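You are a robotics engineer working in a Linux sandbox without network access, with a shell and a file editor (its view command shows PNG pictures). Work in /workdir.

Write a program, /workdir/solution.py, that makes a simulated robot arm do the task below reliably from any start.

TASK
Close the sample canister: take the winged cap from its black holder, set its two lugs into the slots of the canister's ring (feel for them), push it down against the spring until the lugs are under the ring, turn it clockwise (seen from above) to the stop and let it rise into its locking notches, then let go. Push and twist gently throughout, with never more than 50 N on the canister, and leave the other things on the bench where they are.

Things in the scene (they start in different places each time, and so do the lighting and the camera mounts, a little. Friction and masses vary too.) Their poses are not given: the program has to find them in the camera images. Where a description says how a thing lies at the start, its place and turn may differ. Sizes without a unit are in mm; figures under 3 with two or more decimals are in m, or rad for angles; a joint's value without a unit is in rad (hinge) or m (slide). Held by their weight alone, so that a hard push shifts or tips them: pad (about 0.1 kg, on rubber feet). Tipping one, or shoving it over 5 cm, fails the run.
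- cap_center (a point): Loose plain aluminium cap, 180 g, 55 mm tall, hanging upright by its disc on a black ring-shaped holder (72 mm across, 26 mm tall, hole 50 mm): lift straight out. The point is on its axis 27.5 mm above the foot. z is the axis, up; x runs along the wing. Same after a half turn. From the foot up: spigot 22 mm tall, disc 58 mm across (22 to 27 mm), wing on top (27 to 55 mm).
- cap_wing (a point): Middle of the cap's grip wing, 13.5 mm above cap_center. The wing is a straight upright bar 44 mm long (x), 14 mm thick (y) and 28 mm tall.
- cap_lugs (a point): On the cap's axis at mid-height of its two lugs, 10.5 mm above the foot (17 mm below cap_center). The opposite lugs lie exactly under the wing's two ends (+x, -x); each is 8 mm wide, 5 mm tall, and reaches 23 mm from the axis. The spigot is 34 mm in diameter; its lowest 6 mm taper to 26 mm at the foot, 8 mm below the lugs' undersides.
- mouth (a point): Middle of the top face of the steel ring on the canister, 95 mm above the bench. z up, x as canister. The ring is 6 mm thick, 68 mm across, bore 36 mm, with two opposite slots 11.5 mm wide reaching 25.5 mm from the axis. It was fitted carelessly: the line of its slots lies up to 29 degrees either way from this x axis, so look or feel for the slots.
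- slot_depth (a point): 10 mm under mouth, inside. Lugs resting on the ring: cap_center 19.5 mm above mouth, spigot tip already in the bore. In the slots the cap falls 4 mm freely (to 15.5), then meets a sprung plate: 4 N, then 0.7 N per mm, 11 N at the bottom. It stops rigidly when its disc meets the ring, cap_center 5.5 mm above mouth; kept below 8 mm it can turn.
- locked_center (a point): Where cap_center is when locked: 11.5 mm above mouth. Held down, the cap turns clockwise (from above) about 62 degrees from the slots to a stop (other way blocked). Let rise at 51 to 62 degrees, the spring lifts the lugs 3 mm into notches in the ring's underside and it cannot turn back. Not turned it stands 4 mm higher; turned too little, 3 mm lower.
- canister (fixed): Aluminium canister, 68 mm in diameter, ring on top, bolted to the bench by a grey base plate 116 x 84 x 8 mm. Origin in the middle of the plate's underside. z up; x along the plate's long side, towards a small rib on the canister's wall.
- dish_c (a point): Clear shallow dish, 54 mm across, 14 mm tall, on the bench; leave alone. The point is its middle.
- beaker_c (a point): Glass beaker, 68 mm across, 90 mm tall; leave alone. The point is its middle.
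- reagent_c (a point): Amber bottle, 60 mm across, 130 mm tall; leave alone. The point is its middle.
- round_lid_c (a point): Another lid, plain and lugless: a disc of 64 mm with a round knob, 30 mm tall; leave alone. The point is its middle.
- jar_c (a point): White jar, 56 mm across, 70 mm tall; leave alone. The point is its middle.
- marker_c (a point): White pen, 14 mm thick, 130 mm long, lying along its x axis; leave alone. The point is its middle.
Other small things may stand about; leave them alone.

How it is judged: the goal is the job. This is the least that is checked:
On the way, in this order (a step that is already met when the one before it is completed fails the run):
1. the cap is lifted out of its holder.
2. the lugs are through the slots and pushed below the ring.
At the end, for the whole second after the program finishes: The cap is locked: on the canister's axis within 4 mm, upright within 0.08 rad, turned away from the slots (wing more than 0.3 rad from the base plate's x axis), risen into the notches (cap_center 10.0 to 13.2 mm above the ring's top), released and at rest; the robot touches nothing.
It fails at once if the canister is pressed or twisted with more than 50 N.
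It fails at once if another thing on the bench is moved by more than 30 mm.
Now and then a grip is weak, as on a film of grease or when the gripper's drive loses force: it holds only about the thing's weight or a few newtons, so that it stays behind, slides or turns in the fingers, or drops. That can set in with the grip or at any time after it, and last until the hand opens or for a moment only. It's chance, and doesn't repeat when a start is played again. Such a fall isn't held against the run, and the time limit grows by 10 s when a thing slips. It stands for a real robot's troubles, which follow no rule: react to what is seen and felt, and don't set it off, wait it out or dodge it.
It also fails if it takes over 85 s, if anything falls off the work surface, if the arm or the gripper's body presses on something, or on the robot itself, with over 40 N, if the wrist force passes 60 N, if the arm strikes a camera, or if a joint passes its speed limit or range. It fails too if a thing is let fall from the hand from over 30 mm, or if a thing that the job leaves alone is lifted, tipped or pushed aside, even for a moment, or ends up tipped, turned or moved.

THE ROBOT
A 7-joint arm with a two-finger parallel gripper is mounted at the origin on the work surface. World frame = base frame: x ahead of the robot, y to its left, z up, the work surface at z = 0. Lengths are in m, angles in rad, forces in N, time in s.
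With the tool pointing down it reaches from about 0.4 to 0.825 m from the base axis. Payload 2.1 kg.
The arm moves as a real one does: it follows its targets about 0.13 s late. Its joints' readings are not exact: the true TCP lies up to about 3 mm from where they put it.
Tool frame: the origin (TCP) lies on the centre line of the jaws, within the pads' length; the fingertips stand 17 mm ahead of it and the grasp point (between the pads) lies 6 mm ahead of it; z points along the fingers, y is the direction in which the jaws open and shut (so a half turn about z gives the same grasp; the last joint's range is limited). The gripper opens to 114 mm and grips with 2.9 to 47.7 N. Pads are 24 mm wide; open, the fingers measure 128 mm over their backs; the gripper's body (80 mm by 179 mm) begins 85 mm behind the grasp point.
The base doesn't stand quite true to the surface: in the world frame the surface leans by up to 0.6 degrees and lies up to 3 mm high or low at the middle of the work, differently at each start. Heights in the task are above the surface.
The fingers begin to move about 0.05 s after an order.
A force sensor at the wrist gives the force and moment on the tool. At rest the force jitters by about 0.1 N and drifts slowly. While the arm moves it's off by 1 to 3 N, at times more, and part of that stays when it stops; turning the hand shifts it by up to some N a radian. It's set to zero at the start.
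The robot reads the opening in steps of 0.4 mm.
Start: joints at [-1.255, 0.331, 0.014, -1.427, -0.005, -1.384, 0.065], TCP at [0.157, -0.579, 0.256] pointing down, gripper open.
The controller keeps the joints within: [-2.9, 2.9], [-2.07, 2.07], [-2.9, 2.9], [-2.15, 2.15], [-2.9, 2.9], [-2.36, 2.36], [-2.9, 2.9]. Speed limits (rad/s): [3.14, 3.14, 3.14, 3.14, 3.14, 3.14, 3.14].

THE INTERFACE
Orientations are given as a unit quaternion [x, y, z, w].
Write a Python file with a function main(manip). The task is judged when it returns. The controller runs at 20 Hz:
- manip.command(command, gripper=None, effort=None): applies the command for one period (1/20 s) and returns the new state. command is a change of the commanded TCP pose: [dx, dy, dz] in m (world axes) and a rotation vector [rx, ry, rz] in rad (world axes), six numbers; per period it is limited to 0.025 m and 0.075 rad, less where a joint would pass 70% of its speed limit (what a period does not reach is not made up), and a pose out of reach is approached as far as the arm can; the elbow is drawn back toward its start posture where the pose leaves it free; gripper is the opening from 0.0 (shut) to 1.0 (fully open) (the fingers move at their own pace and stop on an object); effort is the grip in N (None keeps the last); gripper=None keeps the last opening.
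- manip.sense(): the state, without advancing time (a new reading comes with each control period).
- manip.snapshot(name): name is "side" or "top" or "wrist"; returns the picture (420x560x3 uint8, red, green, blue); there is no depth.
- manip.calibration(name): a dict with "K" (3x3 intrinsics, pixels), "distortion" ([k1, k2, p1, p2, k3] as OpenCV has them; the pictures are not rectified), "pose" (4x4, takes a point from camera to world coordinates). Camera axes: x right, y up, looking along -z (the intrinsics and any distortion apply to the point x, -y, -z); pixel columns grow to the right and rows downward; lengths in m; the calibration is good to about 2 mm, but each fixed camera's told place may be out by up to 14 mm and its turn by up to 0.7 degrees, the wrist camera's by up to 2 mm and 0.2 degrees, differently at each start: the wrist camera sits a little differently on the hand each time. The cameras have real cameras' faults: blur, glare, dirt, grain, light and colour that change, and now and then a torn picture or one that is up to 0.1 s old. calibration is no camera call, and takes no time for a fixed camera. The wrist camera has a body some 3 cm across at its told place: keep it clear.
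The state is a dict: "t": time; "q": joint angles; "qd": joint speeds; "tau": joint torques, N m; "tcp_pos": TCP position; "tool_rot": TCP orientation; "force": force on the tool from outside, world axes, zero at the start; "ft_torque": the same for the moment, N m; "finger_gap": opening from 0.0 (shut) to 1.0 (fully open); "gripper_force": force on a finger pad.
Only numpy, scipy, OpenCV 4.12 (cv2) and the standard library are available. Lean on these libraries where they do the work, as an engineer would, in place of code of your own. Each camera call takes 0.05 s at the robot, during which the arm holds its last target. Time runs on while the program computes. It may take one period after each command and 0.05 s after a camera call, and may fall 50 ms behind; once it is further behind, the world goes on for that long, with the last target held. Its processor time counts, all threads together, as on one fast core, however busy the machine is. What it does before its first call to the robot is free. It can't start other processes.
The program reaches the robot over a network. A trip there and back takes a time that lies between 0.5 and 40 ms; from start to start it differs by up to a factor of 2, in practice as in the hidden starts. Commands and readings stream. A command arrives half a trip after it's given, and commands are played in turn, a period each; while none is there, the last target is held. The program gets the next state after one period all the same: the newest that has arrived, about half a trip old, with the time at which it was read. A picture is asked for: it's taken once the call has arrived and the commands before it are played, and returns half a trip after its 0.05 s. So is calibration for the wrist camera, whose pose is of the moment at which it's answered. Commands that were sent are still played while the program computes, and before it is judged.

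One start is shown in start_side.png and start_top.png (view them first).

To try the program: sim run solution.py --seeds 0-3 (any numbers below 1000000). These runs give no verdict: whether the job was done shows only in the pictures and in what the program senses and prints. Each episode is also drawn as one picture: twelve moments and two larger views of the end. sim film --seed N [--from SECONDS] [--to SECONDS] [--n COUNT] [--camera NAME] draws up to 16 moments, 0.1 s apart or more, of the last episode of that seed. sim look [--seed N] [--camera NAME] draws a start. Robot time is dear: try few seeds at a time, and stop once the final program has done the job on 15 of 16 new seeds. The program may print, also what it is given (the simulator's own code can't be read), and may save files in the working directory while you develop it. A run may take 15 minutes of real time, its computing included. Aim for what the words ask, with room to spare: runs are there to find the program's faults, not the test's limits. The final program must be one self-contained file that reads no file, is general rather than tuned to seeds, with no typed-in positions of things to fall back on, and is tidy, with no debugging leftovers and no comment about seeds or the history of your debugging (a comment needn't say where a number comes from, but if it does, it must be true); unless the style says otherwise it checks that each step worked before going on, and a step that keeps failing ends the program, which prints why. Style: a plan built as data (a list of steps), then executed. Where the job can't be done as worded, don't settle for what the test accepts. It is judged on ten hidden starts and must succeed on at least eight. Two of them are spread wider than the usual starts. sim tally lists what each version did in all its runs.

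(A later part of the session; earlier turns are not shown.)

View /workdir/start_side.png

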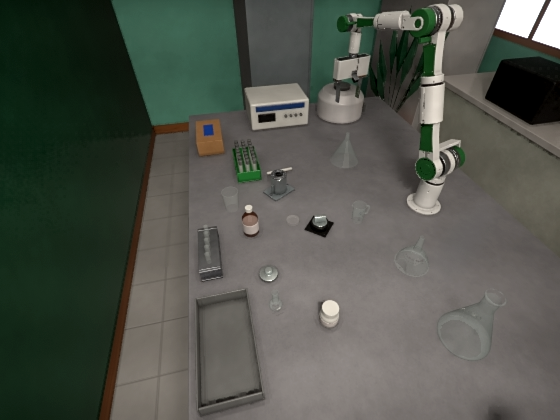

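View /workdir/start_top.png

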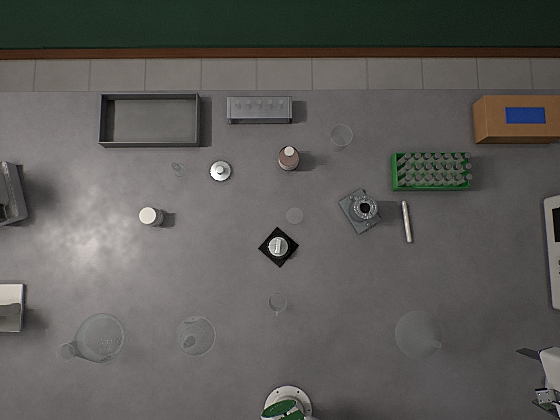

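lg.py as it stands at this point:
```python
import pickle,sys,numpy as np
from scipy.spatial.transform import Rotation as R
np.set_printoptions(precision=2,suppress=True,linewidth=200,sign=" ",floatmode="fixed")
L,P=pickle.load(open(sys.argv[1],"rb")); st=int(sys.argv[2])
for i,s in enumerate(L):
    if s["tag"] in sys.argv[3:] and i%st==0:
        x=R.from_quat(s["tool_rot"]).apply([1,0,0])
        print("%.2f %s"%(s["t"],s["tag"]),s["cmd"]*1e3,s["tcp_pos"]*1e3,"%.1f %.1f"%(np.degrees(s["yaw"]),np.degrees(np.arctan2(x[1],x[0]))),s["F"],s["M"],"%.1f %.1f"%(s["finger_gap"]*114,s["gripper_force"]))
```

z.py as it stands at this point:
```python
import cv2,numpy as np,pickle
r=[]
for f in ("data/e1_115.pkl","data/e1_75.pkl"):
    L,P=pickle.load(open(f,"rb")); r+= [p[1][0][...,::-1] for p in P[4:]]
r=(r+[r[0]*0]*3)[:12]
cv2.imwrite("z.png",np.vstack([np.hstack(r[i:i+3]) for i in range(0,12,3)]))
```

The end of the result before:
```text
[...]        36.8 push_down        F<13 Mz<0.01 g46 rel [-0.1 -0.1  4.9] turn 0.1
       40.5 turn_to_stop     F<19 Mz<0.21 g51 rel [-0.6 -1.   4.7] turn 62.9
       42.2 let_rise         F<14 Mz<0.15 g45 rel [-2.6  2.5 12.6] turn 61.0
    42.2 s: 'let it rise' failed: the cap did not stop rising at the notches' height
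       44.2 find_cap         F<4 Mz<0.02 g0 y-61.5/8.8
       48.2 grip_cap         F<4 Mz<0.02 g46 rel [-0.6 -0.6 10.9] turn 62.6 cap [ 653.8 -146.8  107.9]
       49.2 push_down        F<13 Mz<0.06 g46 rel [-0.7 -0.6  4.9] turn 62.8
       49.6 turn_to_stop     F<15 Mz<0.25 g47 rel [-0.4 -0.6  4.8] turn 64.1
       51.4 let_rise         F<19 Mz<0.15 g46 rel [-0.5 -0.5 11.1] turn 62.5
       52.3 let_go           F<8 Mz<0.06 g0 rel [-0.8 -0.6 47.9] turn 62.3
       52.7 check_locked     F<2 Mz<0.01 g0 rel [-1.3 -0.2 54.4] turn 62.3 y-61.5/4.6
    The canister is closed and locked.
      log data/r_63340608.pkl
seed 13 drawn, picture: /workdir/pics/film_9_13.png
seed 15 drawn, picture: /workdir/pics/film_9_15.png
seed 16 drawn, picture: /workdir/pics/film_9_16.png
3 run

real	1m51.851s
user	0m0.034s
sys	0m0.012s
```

```bash
cd /workdir; python3 lg.py data/r_34312000.pkl 2 enter_bore seat_lugs push_down | head -32; echo; python3 lg.py data/r_63340608.pkl 2 turn_to_stop let_rise | head -58; python3 lg.py data/r_15487446.pkl 3 grip_cap
cat > z.py <<'E'
import cv2,numpy as np,pickle
L,P=pickle.load(open("data/r_63340608.pkl","rb")); 
r=[i[...,::-1] for i in P[3][1]]+[P[8][1][0][...,::-1],P[-1][1][0][...,::-1],P[-2][1][0][...,::-1]]
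cv2.imwrite("z.png",np.vstack([np.hstack(r[i:i+3]) for i in range(0,6,3)]))
E
python3 z.py
```

View /workdir/z.png

```text
21.88 enter_bore [469.47 -76.99 158.54] [469.33 -77.34 158.04] -19.5 -19.5 [ 0.08  0.17  0.23] [ 0.00  0.01 -0.00] 13.7 45.0
21.98 enter_bore [469.50 -76.93 156.14] [469.45 -77.32 157.08] -19.5 -19.5 [ 0.59  0.01  0.48] [-0.00 -0.01 -0.01] 13.7 45.0
22.08 enter_bore [469.51 -76.86 153.74] [469.38 -77.24 154.94] -19.5 -19.5 [ 0.56 -0.03 -0.14] [-0.00 -0.00  0.00] 13.7 45.0
22.18 enter_bore [469.52 -76.81 151.34] [469.33 -77.20 152.53] -19.5 -19.5 [ 0.91 -0.09 -0.51] [ 0.00 -0.00  0.00] 13.7 45.0
22.28 enter_bore [469.55 -76.76 148.94] [469.36 -77.19 150.13] -19.5 -19.5 [ 0.13  0.06  0.06] [ 0.00  0.00 -0.00] 13.7 45.0
22.38 enter_bore [469.58 -76.72 146.54] [469.37 -77.20 147.72] -19.5 -19.5 [ 0.18  0.35  0.97] [ 0.00  0.01 -0.00] 13.7 45.0
22.48 enter_bore [469.61 -76.67 144.14] [469.39 -77.23 145.34] -19.5 -19.5 [ 0.04  0.56  0.38] [-0.00  0.01  0.00] 13.7 45.0
22.58 enter_bore [469.62 -76.63 141.74] [469.42 -77.22 142.92] -19.5 -19.5 [-0.40  0.45  0.35] [-0.01  0.00 -0.00] 13.7 45.0
22.68 enter_bore [469.64 -76.58 139.34] [469.45 -77.06 140.55] -19.5 -19.5 [ 0.42  0.07 -1.05] [-0.00 -0.01 -0.01] 13.7 45.0
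22.78 enter_bore [469.64 -76.56 136.94] [469.48 -77.02 138.15] -19.5 -19.5 [ 0.47  0.62 -0.18] [-0.00  0.01 -0.01] 13.7 45.0
22.88 enter_bore [469.65 -76.55 134.54] [469.64 -77.29 135.94] -19.5 -19.5 [ 0.46 -0.67  1.75] [-0.14  0.02 -0.01] 13.7 45.0
22.98 enter_bore [469.65 -76.55 132.54] [469.80 -78.07 133.45] -19.5 -19.6 [ 0.45  0.57 -0.23] [-0.01 -0.01 -0.00] 13.7 45.0
23.08 seat_lugs [469.65 -76.55 131.24] [469.63 -77.83 131.67] -19.5 -19.6 [-0.04  0.36 -0.41] [-0.05 -0.01  0.00] 13.7 45.0
23.18 seat_lugs [469.65 -76.55 130.24] [469.75 -77.74 130.59] -19.5 -19.5 [-0.21 -0.68  0.39] [-0.13  0.00  0.01] 13.7 45.0
23.28 seat_lugs [469.65 -76.55 129.24] [469.75 -77.76 129.75] -19.5 -19.5 [-0.05 -0.59  2.50] [-0.12  0.02 -0.01] 13.7 45.0
23.38 seat_lugs [469.65 -76.55 128.24] [469.78 -77.71 129.64] -19.5 -19.5 [ 0.08 -0.68  3.88] [-0.16  0.03 -0.00] 13.7 45.0
23.48 seat_lugs [469.65 -76.55 127.64] [469.75 -77.72 128.74] -18.8 -19.5 [-0.01 -0.55  4.75] [-0.16  0.05 -0.01] 13.7 45.0
23.58 seat_lugs [469.65 -76.57 127.49] [469.85 -77.68 128.20] -17.4 -18.6 [-0.58 -0.94  5.10] [-0.16  0.04 -0.02] 13.7 45.0
23.68 push_down [469.65 -76.59 127.40] [469.94 -77.68 127.81] -16.1 -17.2 [-0.04 -0.89  6.06] [-0.16  0.02 -0.06] 13.7 45.0
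23.78 push_down [469.65 -76.62 126.00] [469.89 -77.87 127.36] -16.1 -16.6 [-0.59 -0.74  7.20] [-0.12  0.07 -0.10] 13.7 45.0
23.88 push_down [469.65 -76.64 124.62] [469.88 -77.89 126.34] -16.1 -16.5 [-0.96 -1.02  8.19] [-0.09  0.12 -0.11] 13.7 45.0
23.98 push_down [469.64 -76.66 123.33] [469.86 -77.95 125.17] -16.1 -16.5 [-0.83 -0.74  8.83] [-0.08  0.14 -0.11] 13.7 45.0
24.08 push_down [469.61 -76.68 122.10] [469.84 -77.95 124.07] -16.1 -16.5 [-0.49 -0.49  9.13] [-0.07  0.18 -0.11] 13.7 45.0
24.18 push_down [469.61 -76.68 120.91] [469.84 -77.98 123.02] -16.1 -16.5 [-1.58 -0.55 10.13] [-0.05  0.23 -0.11] 13.7 45.0
24.28 push_down [469.56 -76.68 119.80] [469.84 -77.97 122.04] -16.1 -16.5 [-1.31 -0.00 10.84] [-0.02  0.28 -0.11] 13.7 45.0
24.38 push_down [469.52 -76.68 118.77] [469.85 -77.96 121.12] -16.1 -16.5 [-1.25 -0.27 11.74] [-0.00  0.32 -0.11] 13.7 45.0
24.48 push_down [469.48 -76.68 117.82] [469.85 -77.97 120.27] -16.1 -16.5 [-1.62 -0.69 12.33] [ 0.01  0.35 -0.10] 13.7 45.0
24.58 push_down [469.42 -76.68 116.94] [469.84 -77.99 119.67] -16.1 -16.5 [-1.75 -0.30 14.77] [ 0.09  0.48 -0.11] 13.7 45.0
33.25 push_down [469.70 -76.63 126.24] [468.67 -78.26 125.82] -18.7 -18.9 [ 0.45 -0.56  4.38] [-0.17 -0.12 -0.01] 13.7 46.8
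33.35 push_down [469.70 -76.63 124.84] [468.71 -78.23 125.81] -18.7 -18.9 [-0.06 -0.69  4.21] [-0.19  0.03 -0.01] 13.7 46.8
33.45 push_down [469.70 -76.63 123.44] [468.73 -78.22 125.87] -18.7 -18.9 [-0.27 -0.85  4.44] [-0.18  0.03 -0.00] 13.7 46.8
33.55 push_down [469.70 -76.64 122.04] [468.77 -78.19 125.19] -18.7 -18.8 [-0.91 -0.85  5.09] [-0.16  0.30  0.00] 13.7 46.9

36.81 turn_to_stop [ 654.91 -146.30  115.22] [ 653.79 -146.78  118.85] 1.5 1.4 [-2.01  0.89 13.96] [ 0.17  0.49 -0.00] 13.7 48.7
36.91 turn_to_stop [ 654.83 -146.28  115.17] [ 653.83 -146.75  118.80] 0.0 1.1 [-2.71  0.76 14.29] [ 0.21  0.56  0.09] 13.7 50.4
37.01 turn_to_stop [ 654.69 -146.27  115.19] [ 653.93 -146.72  118.73] -2.1 -0.4 [-2.61  0.63 15.23] [ 0.14  0.46  0.11] 13.7 51.0
37.11 turn_to_stop [ 654.54 -146.27  115.29] [ 654.01 -146.73  118.72] -5.0 -2.7 [-0.46  0.12 16.37] [ 0.18  0.25  0.13] 13.7 51.1
37.21 turn_to_stop [ 654.51 -146.25  115.52] [ 654.06 -146.84  118.73] -8.4 -5.8 [ 0.16 -0.02 16.56] [ 0.14  0.14  0.10] 13.7 51.2
37.31 turn_to_stop [ 654.51 -146.25  115.80] [ 654.04 -146.97  118.71] -11.9 -9.1 [-0.34  0.43 15.06] [ 0.13  0.15  0.10] 13.7 51.1
37.41 turn_to_stop [ 654.51 -146.25  115.92] [ 653.99 -147.10  118.72] -15.3 -12.5 [-0.35  0.31 14.81] [ 0.11  0.16  0.10] 13.7 51.1
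37.51 turn_to_stop [ 654.51 -146.25  116.01] [ 653.98 -147.24  118.74] -18.7 -16.0 [ 0.28 -0.15 14.88] [ 0.10  0.15  0.11] 13.7 51.1
37.61 turn_to_stop [ 654.53 -146.25  116.07] [ 653.89 -147.35  118.70] -22.2 -19.4 [-0.29  0.39 15.99] [ 0.11  0.15  0.10] 13.7 51.1
37.71 turn_to_stop [ 654.53 -146.25  116.20] [ 653.80 -147.49  118.72] -25.6 -22.9 [-0.47  0.60 15.46] [ 0.08  0.14  0.11] 13.7 51.1
37.81 turn_to_stop [ 654.51 -146.25  116.32] [ 653.68 -147.59  118.71] -29.1 -26.3 [ 0.10 -0.42 13.79] [ 0.10  0.14  0.10] 13.7 51.1
37.91 turn_to_stop [ 654.51 -146.25  116.33] [ 653.59 -147.62  118.70] -32.5 -29.7 [-1.03 -1.56 14.49] [ 0.09  0.16  0.09] 13.7 51.1
38.01 turn_to_stop [ 654.48 -146.30  116.36] [ 653.50 -147.70  118.72] -35.9 -33.2 [-0.02 -0.49 13.76] [ 0.09  0.16  0.09] 13.7 51.1
38.11 turn_to_stop [ 654.48 -146.30  116.34] [ 653.39 -147.73  118.70] -39.4 -36.6 [-0.02  0.01 14.62] [ 0.08  0.19  0.10] 13.7 51.1
38.21 turn_to_stop [ 654.48 -146.30  116.38] [ 653.32 -147.82  118.67] -42.8 -40.0 [-1.32 -0.44 13.65] [ 0.12  0.19  0.08] 13.7 51.1
38.31 turn_to_stop [ 654.43 -146.30  116.36] [ 653.26 -147.91  118.68] -46.1 -43.4 [-1.21 -0.46 14.59] [ 0.09  0.21  0.10] 13.7 51.1
38.41 turn_to_stop [ 654.38 -146.32  116.35] [ 653.23 -147.97  118.68] -48.6 -46.3 [-1.43 -0.17 14.28] [ 0.10  0.19  0.10] 13.7 51.1
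38.51 turn_to_stop [ 654.30 -146.32  116.37] [ 653.20 -148.03  118.71] -50.2 -48.5 [-1.38 -0.22 14.78] [ 0.09  0.16  0.09] 13.7 51.1
38.61 turn_to_stop [ 654.27 -146.32  116.42] [ 653.16 -148.04  118.69] -51.4 -50.0 [-0.74 -0.33 14.42] [ 0.09  0.16  0.09] 13.7 51.1
38.71 turn_to_stop [ 654.26 -146.32  116.44] [ 653.13 -148.07  118.69] -52.2 -51.2 [-1.12 -0.45 13.96] [ 0.08  0.18  0.11] 13.7 51.1
38.81 turn_to_stop [ 654.24 -146.32  116.43] [ 653.11 -148.07  118.70] -52.8 -51.9 [-1.14 -0.15 14.70] [ 0.12  0.25  0.10] 13.7 51.2
38.91 turn_to_stop [ 654.21 -146.32  116.48] [ 653.13 -148.06  118.68] -53.4 -52.5 [-2.19  0.21 16.12] [ 0.19  0.35  0.13] 13.7 51.4
39.01 turn_to_stop [ 654.10 -146.32  116.66] [ 653.14 -148.07  118.63] -54.0 -53.0 [-2.17  0.01 18.64] [ 0.26  0.42  0.14] 13.7 51.8
39.11 turn_to_stop [ 653.98 -146.32  117.07] [ 653.16 -148.06  118.68] -54.5 -53.6 [-2.76 -0.04 17.51] [ 0.22  0.44  0.13] 13.7 51.7
39.21 turn_to_stop [ 653.82 -146.32  117.43] [ 653.18 -147.99  118.69] -55.1 -54.2 [-2.77 -0.04 15.68] [ 0.18  0.45  0.11] 13.7 51.6
39.31 turn_to_stop [ 653.66 -146.32  117.67] [ 653.22 -148.02  118.74] -55.7 -54.8 [-2.86  0.20 15.08] [ 0.16  0.44  0.09] 13.7 51.6
39.41 turn_to_stop [ 653.49 -146.32  117.76] [ 653.20 -147.95  118.71] -56.3 -55.4 [-1.60 -0.13 14.76] [ 0.13  0.35  0.10] 13.7 51.5
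39.51 turn_to_stop [ 653.40 -146.32  117.85] [ 653.20 -147.93  118.72] -56.8 -56.0 [-1.92 -0.11 14.21] [ 0.10  0.26  0.09] 13.7 51.5
39.61 turn_to_stop [ 653.31 -146.32  117.88] [ 653.17 -147.88  118.73] -57.4 -56.5 [-1.39 -0.56 13.98] [ 0.09  0.22  0.09] 13.7 51.5
39.71 turn_to_stop [ 653.24 -146.32  117.87] [ 653.15 -147.89  118.76] -58.0 -57.1 [-0.87 -0.25 13.53] [ 0.07  0.16  0.09] 13.7 51.5
39.81 turn_to_stop [ 653.20 -146.32  117.85] [ 653.13 -147.89  118.74] -58.6 -57.7 [-1.31 -0.36 13.56] [ 0.07  0.15  0.08] 13.7 51.5
39.91 turn_to_stop [ 653.16 -146.32  117.80] [ 653.12 -147.82  118.73] -59.1 -58.2 [-0.84 -0.32 13.42] [ 0.08  0.15  0.09] 13.7 51.5
40.01 turn_to_stop [ 653.15 -146.32  117.75] [ 653.10 -147.84  118.72] -59.7 -58.8 [-1.13 -0.38 13.93] [ 0.09  0.17  0.08] 13.7 51.5
40.11 turn_to_stop [ 653.11 -146.32  117.74] [ 653.06 -147.81  118.71] -60.3 -59.4 [-1.17 -0.29 14.07] [ 0.08  0.17  0.09] 13.7 51.5
40.21 turn_to_stop [ 653.09 -146.32  117.74] [ 653.06 -147.79  118.72] -60.8 -60.0 [-0.96 -0.24 13.95] [ 0.08  0.18  0.10] 13.7 51.5
40.31 turn_to_stop [ 653.07 -146.32  117.73] [ 653.10 -147.76  118.73] -61.4 -60.4 [-1.22  0.16 14.13] [ 0.10  0.19  0.16] 13.7 51.5
40.41 turn_to_stop [ 653.03 -146.32  117.75] [ 653.18 -147.73  118.73] -62.0 -61.0 [-0.80 -0.67 14.03] [ 0.09  0.15  0.20] 13.7 51.5
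40.51 turn_to_stop [ 653.02 -146.32  117.78] [ 653.30 -147.70  118.74] -62.6 -61.4 [-0.80 -0.54 13.77] [ 0.09  0.12  0.20] 13.7 51.5
40.61 let_rise [ 653.02 -146.32  118.28] [ 653.34 -147.72  118.74] -59.5 -60.8 [-0.03 -0.25 12.79] [-0.02  0.06 -0.06] 13.7 51.1
40.71 let_rise [ 653.02 -146.32  119.28] [ 653.27 -147.90  118.82] -59.5 -60.3 [  0.05   0.34  11.86] [ 0.13  0.04 -0.06] 13.7 50.4
40.81 let_rise [ 653.02 -146.32  120.28] [ 653.31 -147.78  118.99] -59.5 -60.0 [-0.01 -1.10 10.41] [-0.09  0.03 -0.04] 13.7 50.3
40.91 let_rise [ 653.02 -146.34  121.28] [ 653.29 -147.88  119.55] -59.5 -59.9 [ 0.10 -0.25 10.05] [-0.01  0.01 -0.05] 13.7 50.3
41.01 let_rise [ 653.02 -146.34  122.28] [ 653.30 -147.85  120.16] -59.5 -59.9 [-0.33 -0.91  9.67] [-0.03  0.02 -0.04] 13.7 50.3
41.11 let_rise [ 653.02 -146.35  123.28] [ 653.29 -147.85  120.75] -59.5 -59.9 [-0.18 -0.49  9.34] [-0.02  0.01 -0.05] 13.7 50.2
41.21 let_rise [ 653.02 -146.35  124.28] [ 653.28 -147.87  121.32] -59.5 -59.9 [-0.34 -0.58  8.67] [-0.04  0.04 -0.04] 13.7 50.2
41.31 let_rise [ 653.02 -146.35  125.28] [ 653.32 -147.83  121.93] -59.5 -59.9 [-0.42 -0.52  8.78] [-0.05  0.03 -0.05] 13.7 50.2
41.41 let_rise [ 653.02 -146.35  126.28] [ 653.26 -147.83  122.48] -59.5 -59.9 [-0.61 -0.83  7.95] [-0.05  0.02 -0.03] 13.7 50.2
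41.51 let_rise [ 653.02 -146.36  127.13] [ 653.26 -147.82  123.07] -59.5 -59.9 [ 0.03 -0.78  7.79] [-0.08 -0.09 -0.03] 13.7 50.0
41.61 let_rise [ 653.02 -146.37  127.83] [ 653.25 -147.82  123.57] -59.5 -59.9 [ 0.49 -0.79  7.37] [-0.09 -0.18 -0.03] 13.7 49.7
41.71 let_rise [ 653.02 -146.38  128.53] [ 653.24 -147.80  124.01] -59.5 -59.9 [ 0.89 -1.09  6.88] [-0.10 -0.25 -0.03] 13.7 49.4
41.81 let_rise [ 653.03 -146.40  129.23] [ 653.13 -147.72  124.88] -59.5 -59.8 [ 1.98 -1.07  6.34] [-0.19 -0.56 -0.02] 13.7 48.1
41.91 let_rise [ 653.12 -146.43  129.93] [ 653.02 -147.60  125.03] -59.5 -59.8 [ 4.49 -2.24  0.36] [-0.37 -1.04 -0.03] 13.7 46.0
42.01 let_rise [ 653.38 -146.54  130.63] [ 652.46 -146.53  125.34] -59.5 -59.7 [ 4.80 -1.91 -1.08] [-0.22 -1.03 -0.05] 13.7 45.0
42.11 let_rise [ 653.73 -146.67  131.33] [ 651.79 -145.27  125.88] -59.5 -59.7 [ 4.34 -0.72 -1.77] [ 0.01 -0.95 -0.08] 13.7 45.0
42.21 let_rise [ 654.02 -146.72  132.03] [ 651.40 -144.33  126.56] -59.5 -59.5 [ 3.38 -2.35 -6.40] [-0.31 -0.85 -0.15] 13.7 45.0
49.27 turn_to_stop [ 653.16 -147.86  113.74] [ 653.17 -147.33  118.82] -61.8 -61.4 [-2.79  1.01 14.33] [ 0.20  0.74  0.09] 13.7 46.7
49.38 turn_to_stop [ 653.00 -147.84  113.74] [ 653.21 -147.35  118.82] -62.4 -61.7 [-2.74  0.57 14.69] [ 0.22  0.79  0.15] 13.7 46.9
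49.48 turn_to_stop [ 652.83 -147.84  113.80] [ 653.31 -147.31  118.80] -62.9 -62.2 [-2.97  0.47 14.53] [ 0.21  0.75  0.18] 13.7 47.0
13.03 grip_cap [ 413.08 -279.66  175.00] [ 413.90 -279.34  175.06] 40.3 40.8 [-0.55  0.62  0.58] [-0.03 -0.02 -0.02] 40.7 0.0
13.18 grip_cap [ 418.56 -277.65  175.00] [ 415.22 -278.21  175.17] 34.9 38.0 [-0.48  0.54  1.09] [-0.02 -0.02 -0.02] 36.2 0.0
13.32 grip_cap [ 428.93 -273.86  175.00] [ 420.45 -276.18  176.25] 24.5 29.8 [-0.38 -0.10  0.60] [-0.03 -0.02 -0.02] 36.2 0.0
13.47 grip_cap [ 439.90 -269.84  175.00] [ 432.07 -271.30  176.20] 13.6 19.4 [-0.26 -0.44 -0.82] [-0.04 -0.02 -0.02] 36.2 0.0
13.62 grip_cap [ 450.87 -265.82  175.00] [ 444.08 -266.61  176.18] 2.7 8.6 [-0.07  0.93  1.00] [-0.04 -0.04 -0.02] 36.2 0.0
13.78 grip_cap [ 461.85 -261.80  175.00] [ 455.53 -262.99  176.19] -8.2 -2.5 [-0.41  0.42 -0.48] [-0.05 -0.03 -0.04] 36.2 0.0
13.93 grip_cap [ 470.99 -258.45  175.00] [ 466.86 -259.59  176.16] -17.4 -12.9 [-0.28  2.25  0.87] [-0.06 -0.08 -0.04] 36.2 0.0
14.07 grip_cap [ 474.65 -257.12  175.00] [ 472.39 -258.11  176.27] -21.0 -19.2 [-0.18  1.29  0.53] [-0.07 -0.02 -0.04] 36.2 0.0
14.22 grip_cap [ 474.65 -257.12  161.84] [ 474.96 -256.60  172.28] -21.0 -20.8 [-0.02  0.82  1.23] [-0.04 -0.04 -0.04] 36.2 0.0
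14.38 grip_cap [ 474.65 -257.12  131.12] [ 477.47 -258.07  148.93] -21.0 -21.0 [ 1.74  1.75  0.70] [-0.04 -0.01 -0.05] 36.2 0.0
14.53 grip_cap [ 474.65 -257.12  100.41] [ 477.03 -257.65  117.14] -21.0 -21.0 [-0.94  1.10  0.59] [-0.05 -0.02 -0.03] 36.2 0.0
14.68 grip_cap [ 474.65 -257.12   87.25] [ 476.50 -257.30   94.83] -21.0 -21.0 [ 0.22  1.22 -0.04] [-0.04 -0.04 -0.04] 36.2 0.0
14.82 grip_cap [ 474.65 -257.12   80.85] [ 476.33 -257.23   86.18] -21.0 -21.0 [ 0.02  0.99  1.06] [-0.06 -0.03 -0.04] 36.2 0.0
14.97 grip_cap [ 474.65 -257.12   71.25] [ 475.83 -257.20   76.82] -21.0 -21.0 [ 0.73  0.48  0.10] [-0.05 -0.03 -0.04] 36.2 0.0
15.12 grip_cap [ 474.65 -257.12   61.65] [ 475.40 -257.08   66.89] -21.0 -21.0 [ 1.29  1.35  0.46] [-0.05 -0.03 -0.02] 36.2 0.0
15.28 grip_cap [ 474.65 -257.12   55.25] [ 475.10 -256.92   58.17] -21.0 -21.0 [-0.25  1.22  0.08] [-0.05 -0.03 -0.04] 36.2 0.0
15.43 grip_cap [ 474.65 -257.12   55.25] [ 475.10 -257.05   55.56] -21.0 -21.0 [ 0.25  0.70  0.73] [-0.05 -0.03 -0.04] 36.2 0.0
15.57 grip_cap [ 474.65 -257.12   55.25] [ 474.82 -256.94   54.38] -21.0 -21.0 [-0.18  0.92  0.19] [-0.05 -0.03 -0.03] 36.2 0.0
15.72 grip_cap [ 474.65 -257.12   55.25] [ 474.55 -256.91   54.41] -21.0 -21.0 [ 0.28  0.92 -0.23] [-0.05 -0.01 -0.04] 36.2 0.0
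15.88 grip_cap [ 474.65 -257.12   55.25] [ 474.70 -257.14   55.54] -21.0 -21.0 [-0.08  1.37 -0.03] [-0.05 -0.03 -0.03] 36.2 0.0
16.02 grip_cap [ 474.65 -257.12   55.25] [ 474.85 -257.15   56.08] -21.0 -21.0 [-0.39 -0.35  0.15] [ 0.01 -0.01 -0.01] 36.2 0.0
16.18 grip_cap [ 474.58 -257.10   53.45] [ 474.91 -257.17   55.35] -21.0 -21.0 [-0.13 -0.02 -0.29] [ 0.00  0.00  0.00] 36.2 0.0
16.32 grip_cap [ 474.50 -257.09   51.65] [ 474.88 -257.13   53.93] -21.0 -21.0 [ 0.33  0.41 -0.26] [ 0.01 -0.01 -0.00] 36.2 0.0
16.48 grip_cap [ 474.42 -257.08   49.85] [ 474.92 -257.17   52.58] -21.0 -21.0 [ 0.14  0.21 -0.23] [ 0.00 -0.00 -0.01] 36.2 0.0
16.62 grip_cap [ 474.32 -257.06   48.05] [ 474.98 -257.22   51.28] -21.0 -21.0 [-0.10 -0.15  0.01] [ 0.01 -0.01 -0.00] 36.2 0.0
16.77 grip_cap [ 474.20 -257.03   46.25] [ 474.98 -257.23   49.68] -21.0 -21.0 [-0.25  0.04  0.19] [ 0.00 -0.00 -0.01] 36.2 0.0
16.93 grip_cap [ 474.09 -256.99   44.45] [ 474.64 -257.08   47.23] -21.0 -21.0 [-0.22 -0.42 -0.32] [ 0.01  0.01 -0.02] 36.2 0.0
17.07 grip_cap [ 474.08 -256.99   42.65] [ 474.44 -257.05   44.97] -21.0 -21.0 [ 0.16  0.04  0.06] [ 0.00  0.00 -0.01] 36.2 0.0
17.23 grip_cap [ 474.13 -257.01   40.85] [ 474.41 -257.02   42.97] -21.0 -21.0 [-0.27  0.04 -0.29] [ 0.00  0.01 -0.00] 36.2 0.0
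17.38 grip_cap [ 474.19 -257.03   39.05] [ 474.38 -257.03   42.52] -21.0 -21.0 [-0.07 -0.11  6.52] [ 0.18 -0.06 -0.01] 36.2 3.3
17.52 grip_cap [ 474.19 -257.03   42.05] [ 475.63 -253.85   42.38] -21.0 -21.0 [ 2.32  4.14  7.87] [ 1.11 -0.56 -0.03] 28.5 4.5
17.68 grip_cap [ 474.19 -257.03   42.05] [ 474.18 -256.93   42.41] -21.0 -20.7 [ 0.91  3.32  7.12] [ 0.92 -0.45 -0.00] 13.7 49.7
17.82 grip_cap [ 474.19 -257.03   42.05] [ 474.24 -256.88   42.48] -21.0 -20.7 [ 0.07  0.24  5.87] [ 0.28 -0.12 -0.00] 13.7 49.7
Exception ignored on flushing sys.stdout:
BrokenPipeError: [Errno 32] Broken pipe
```

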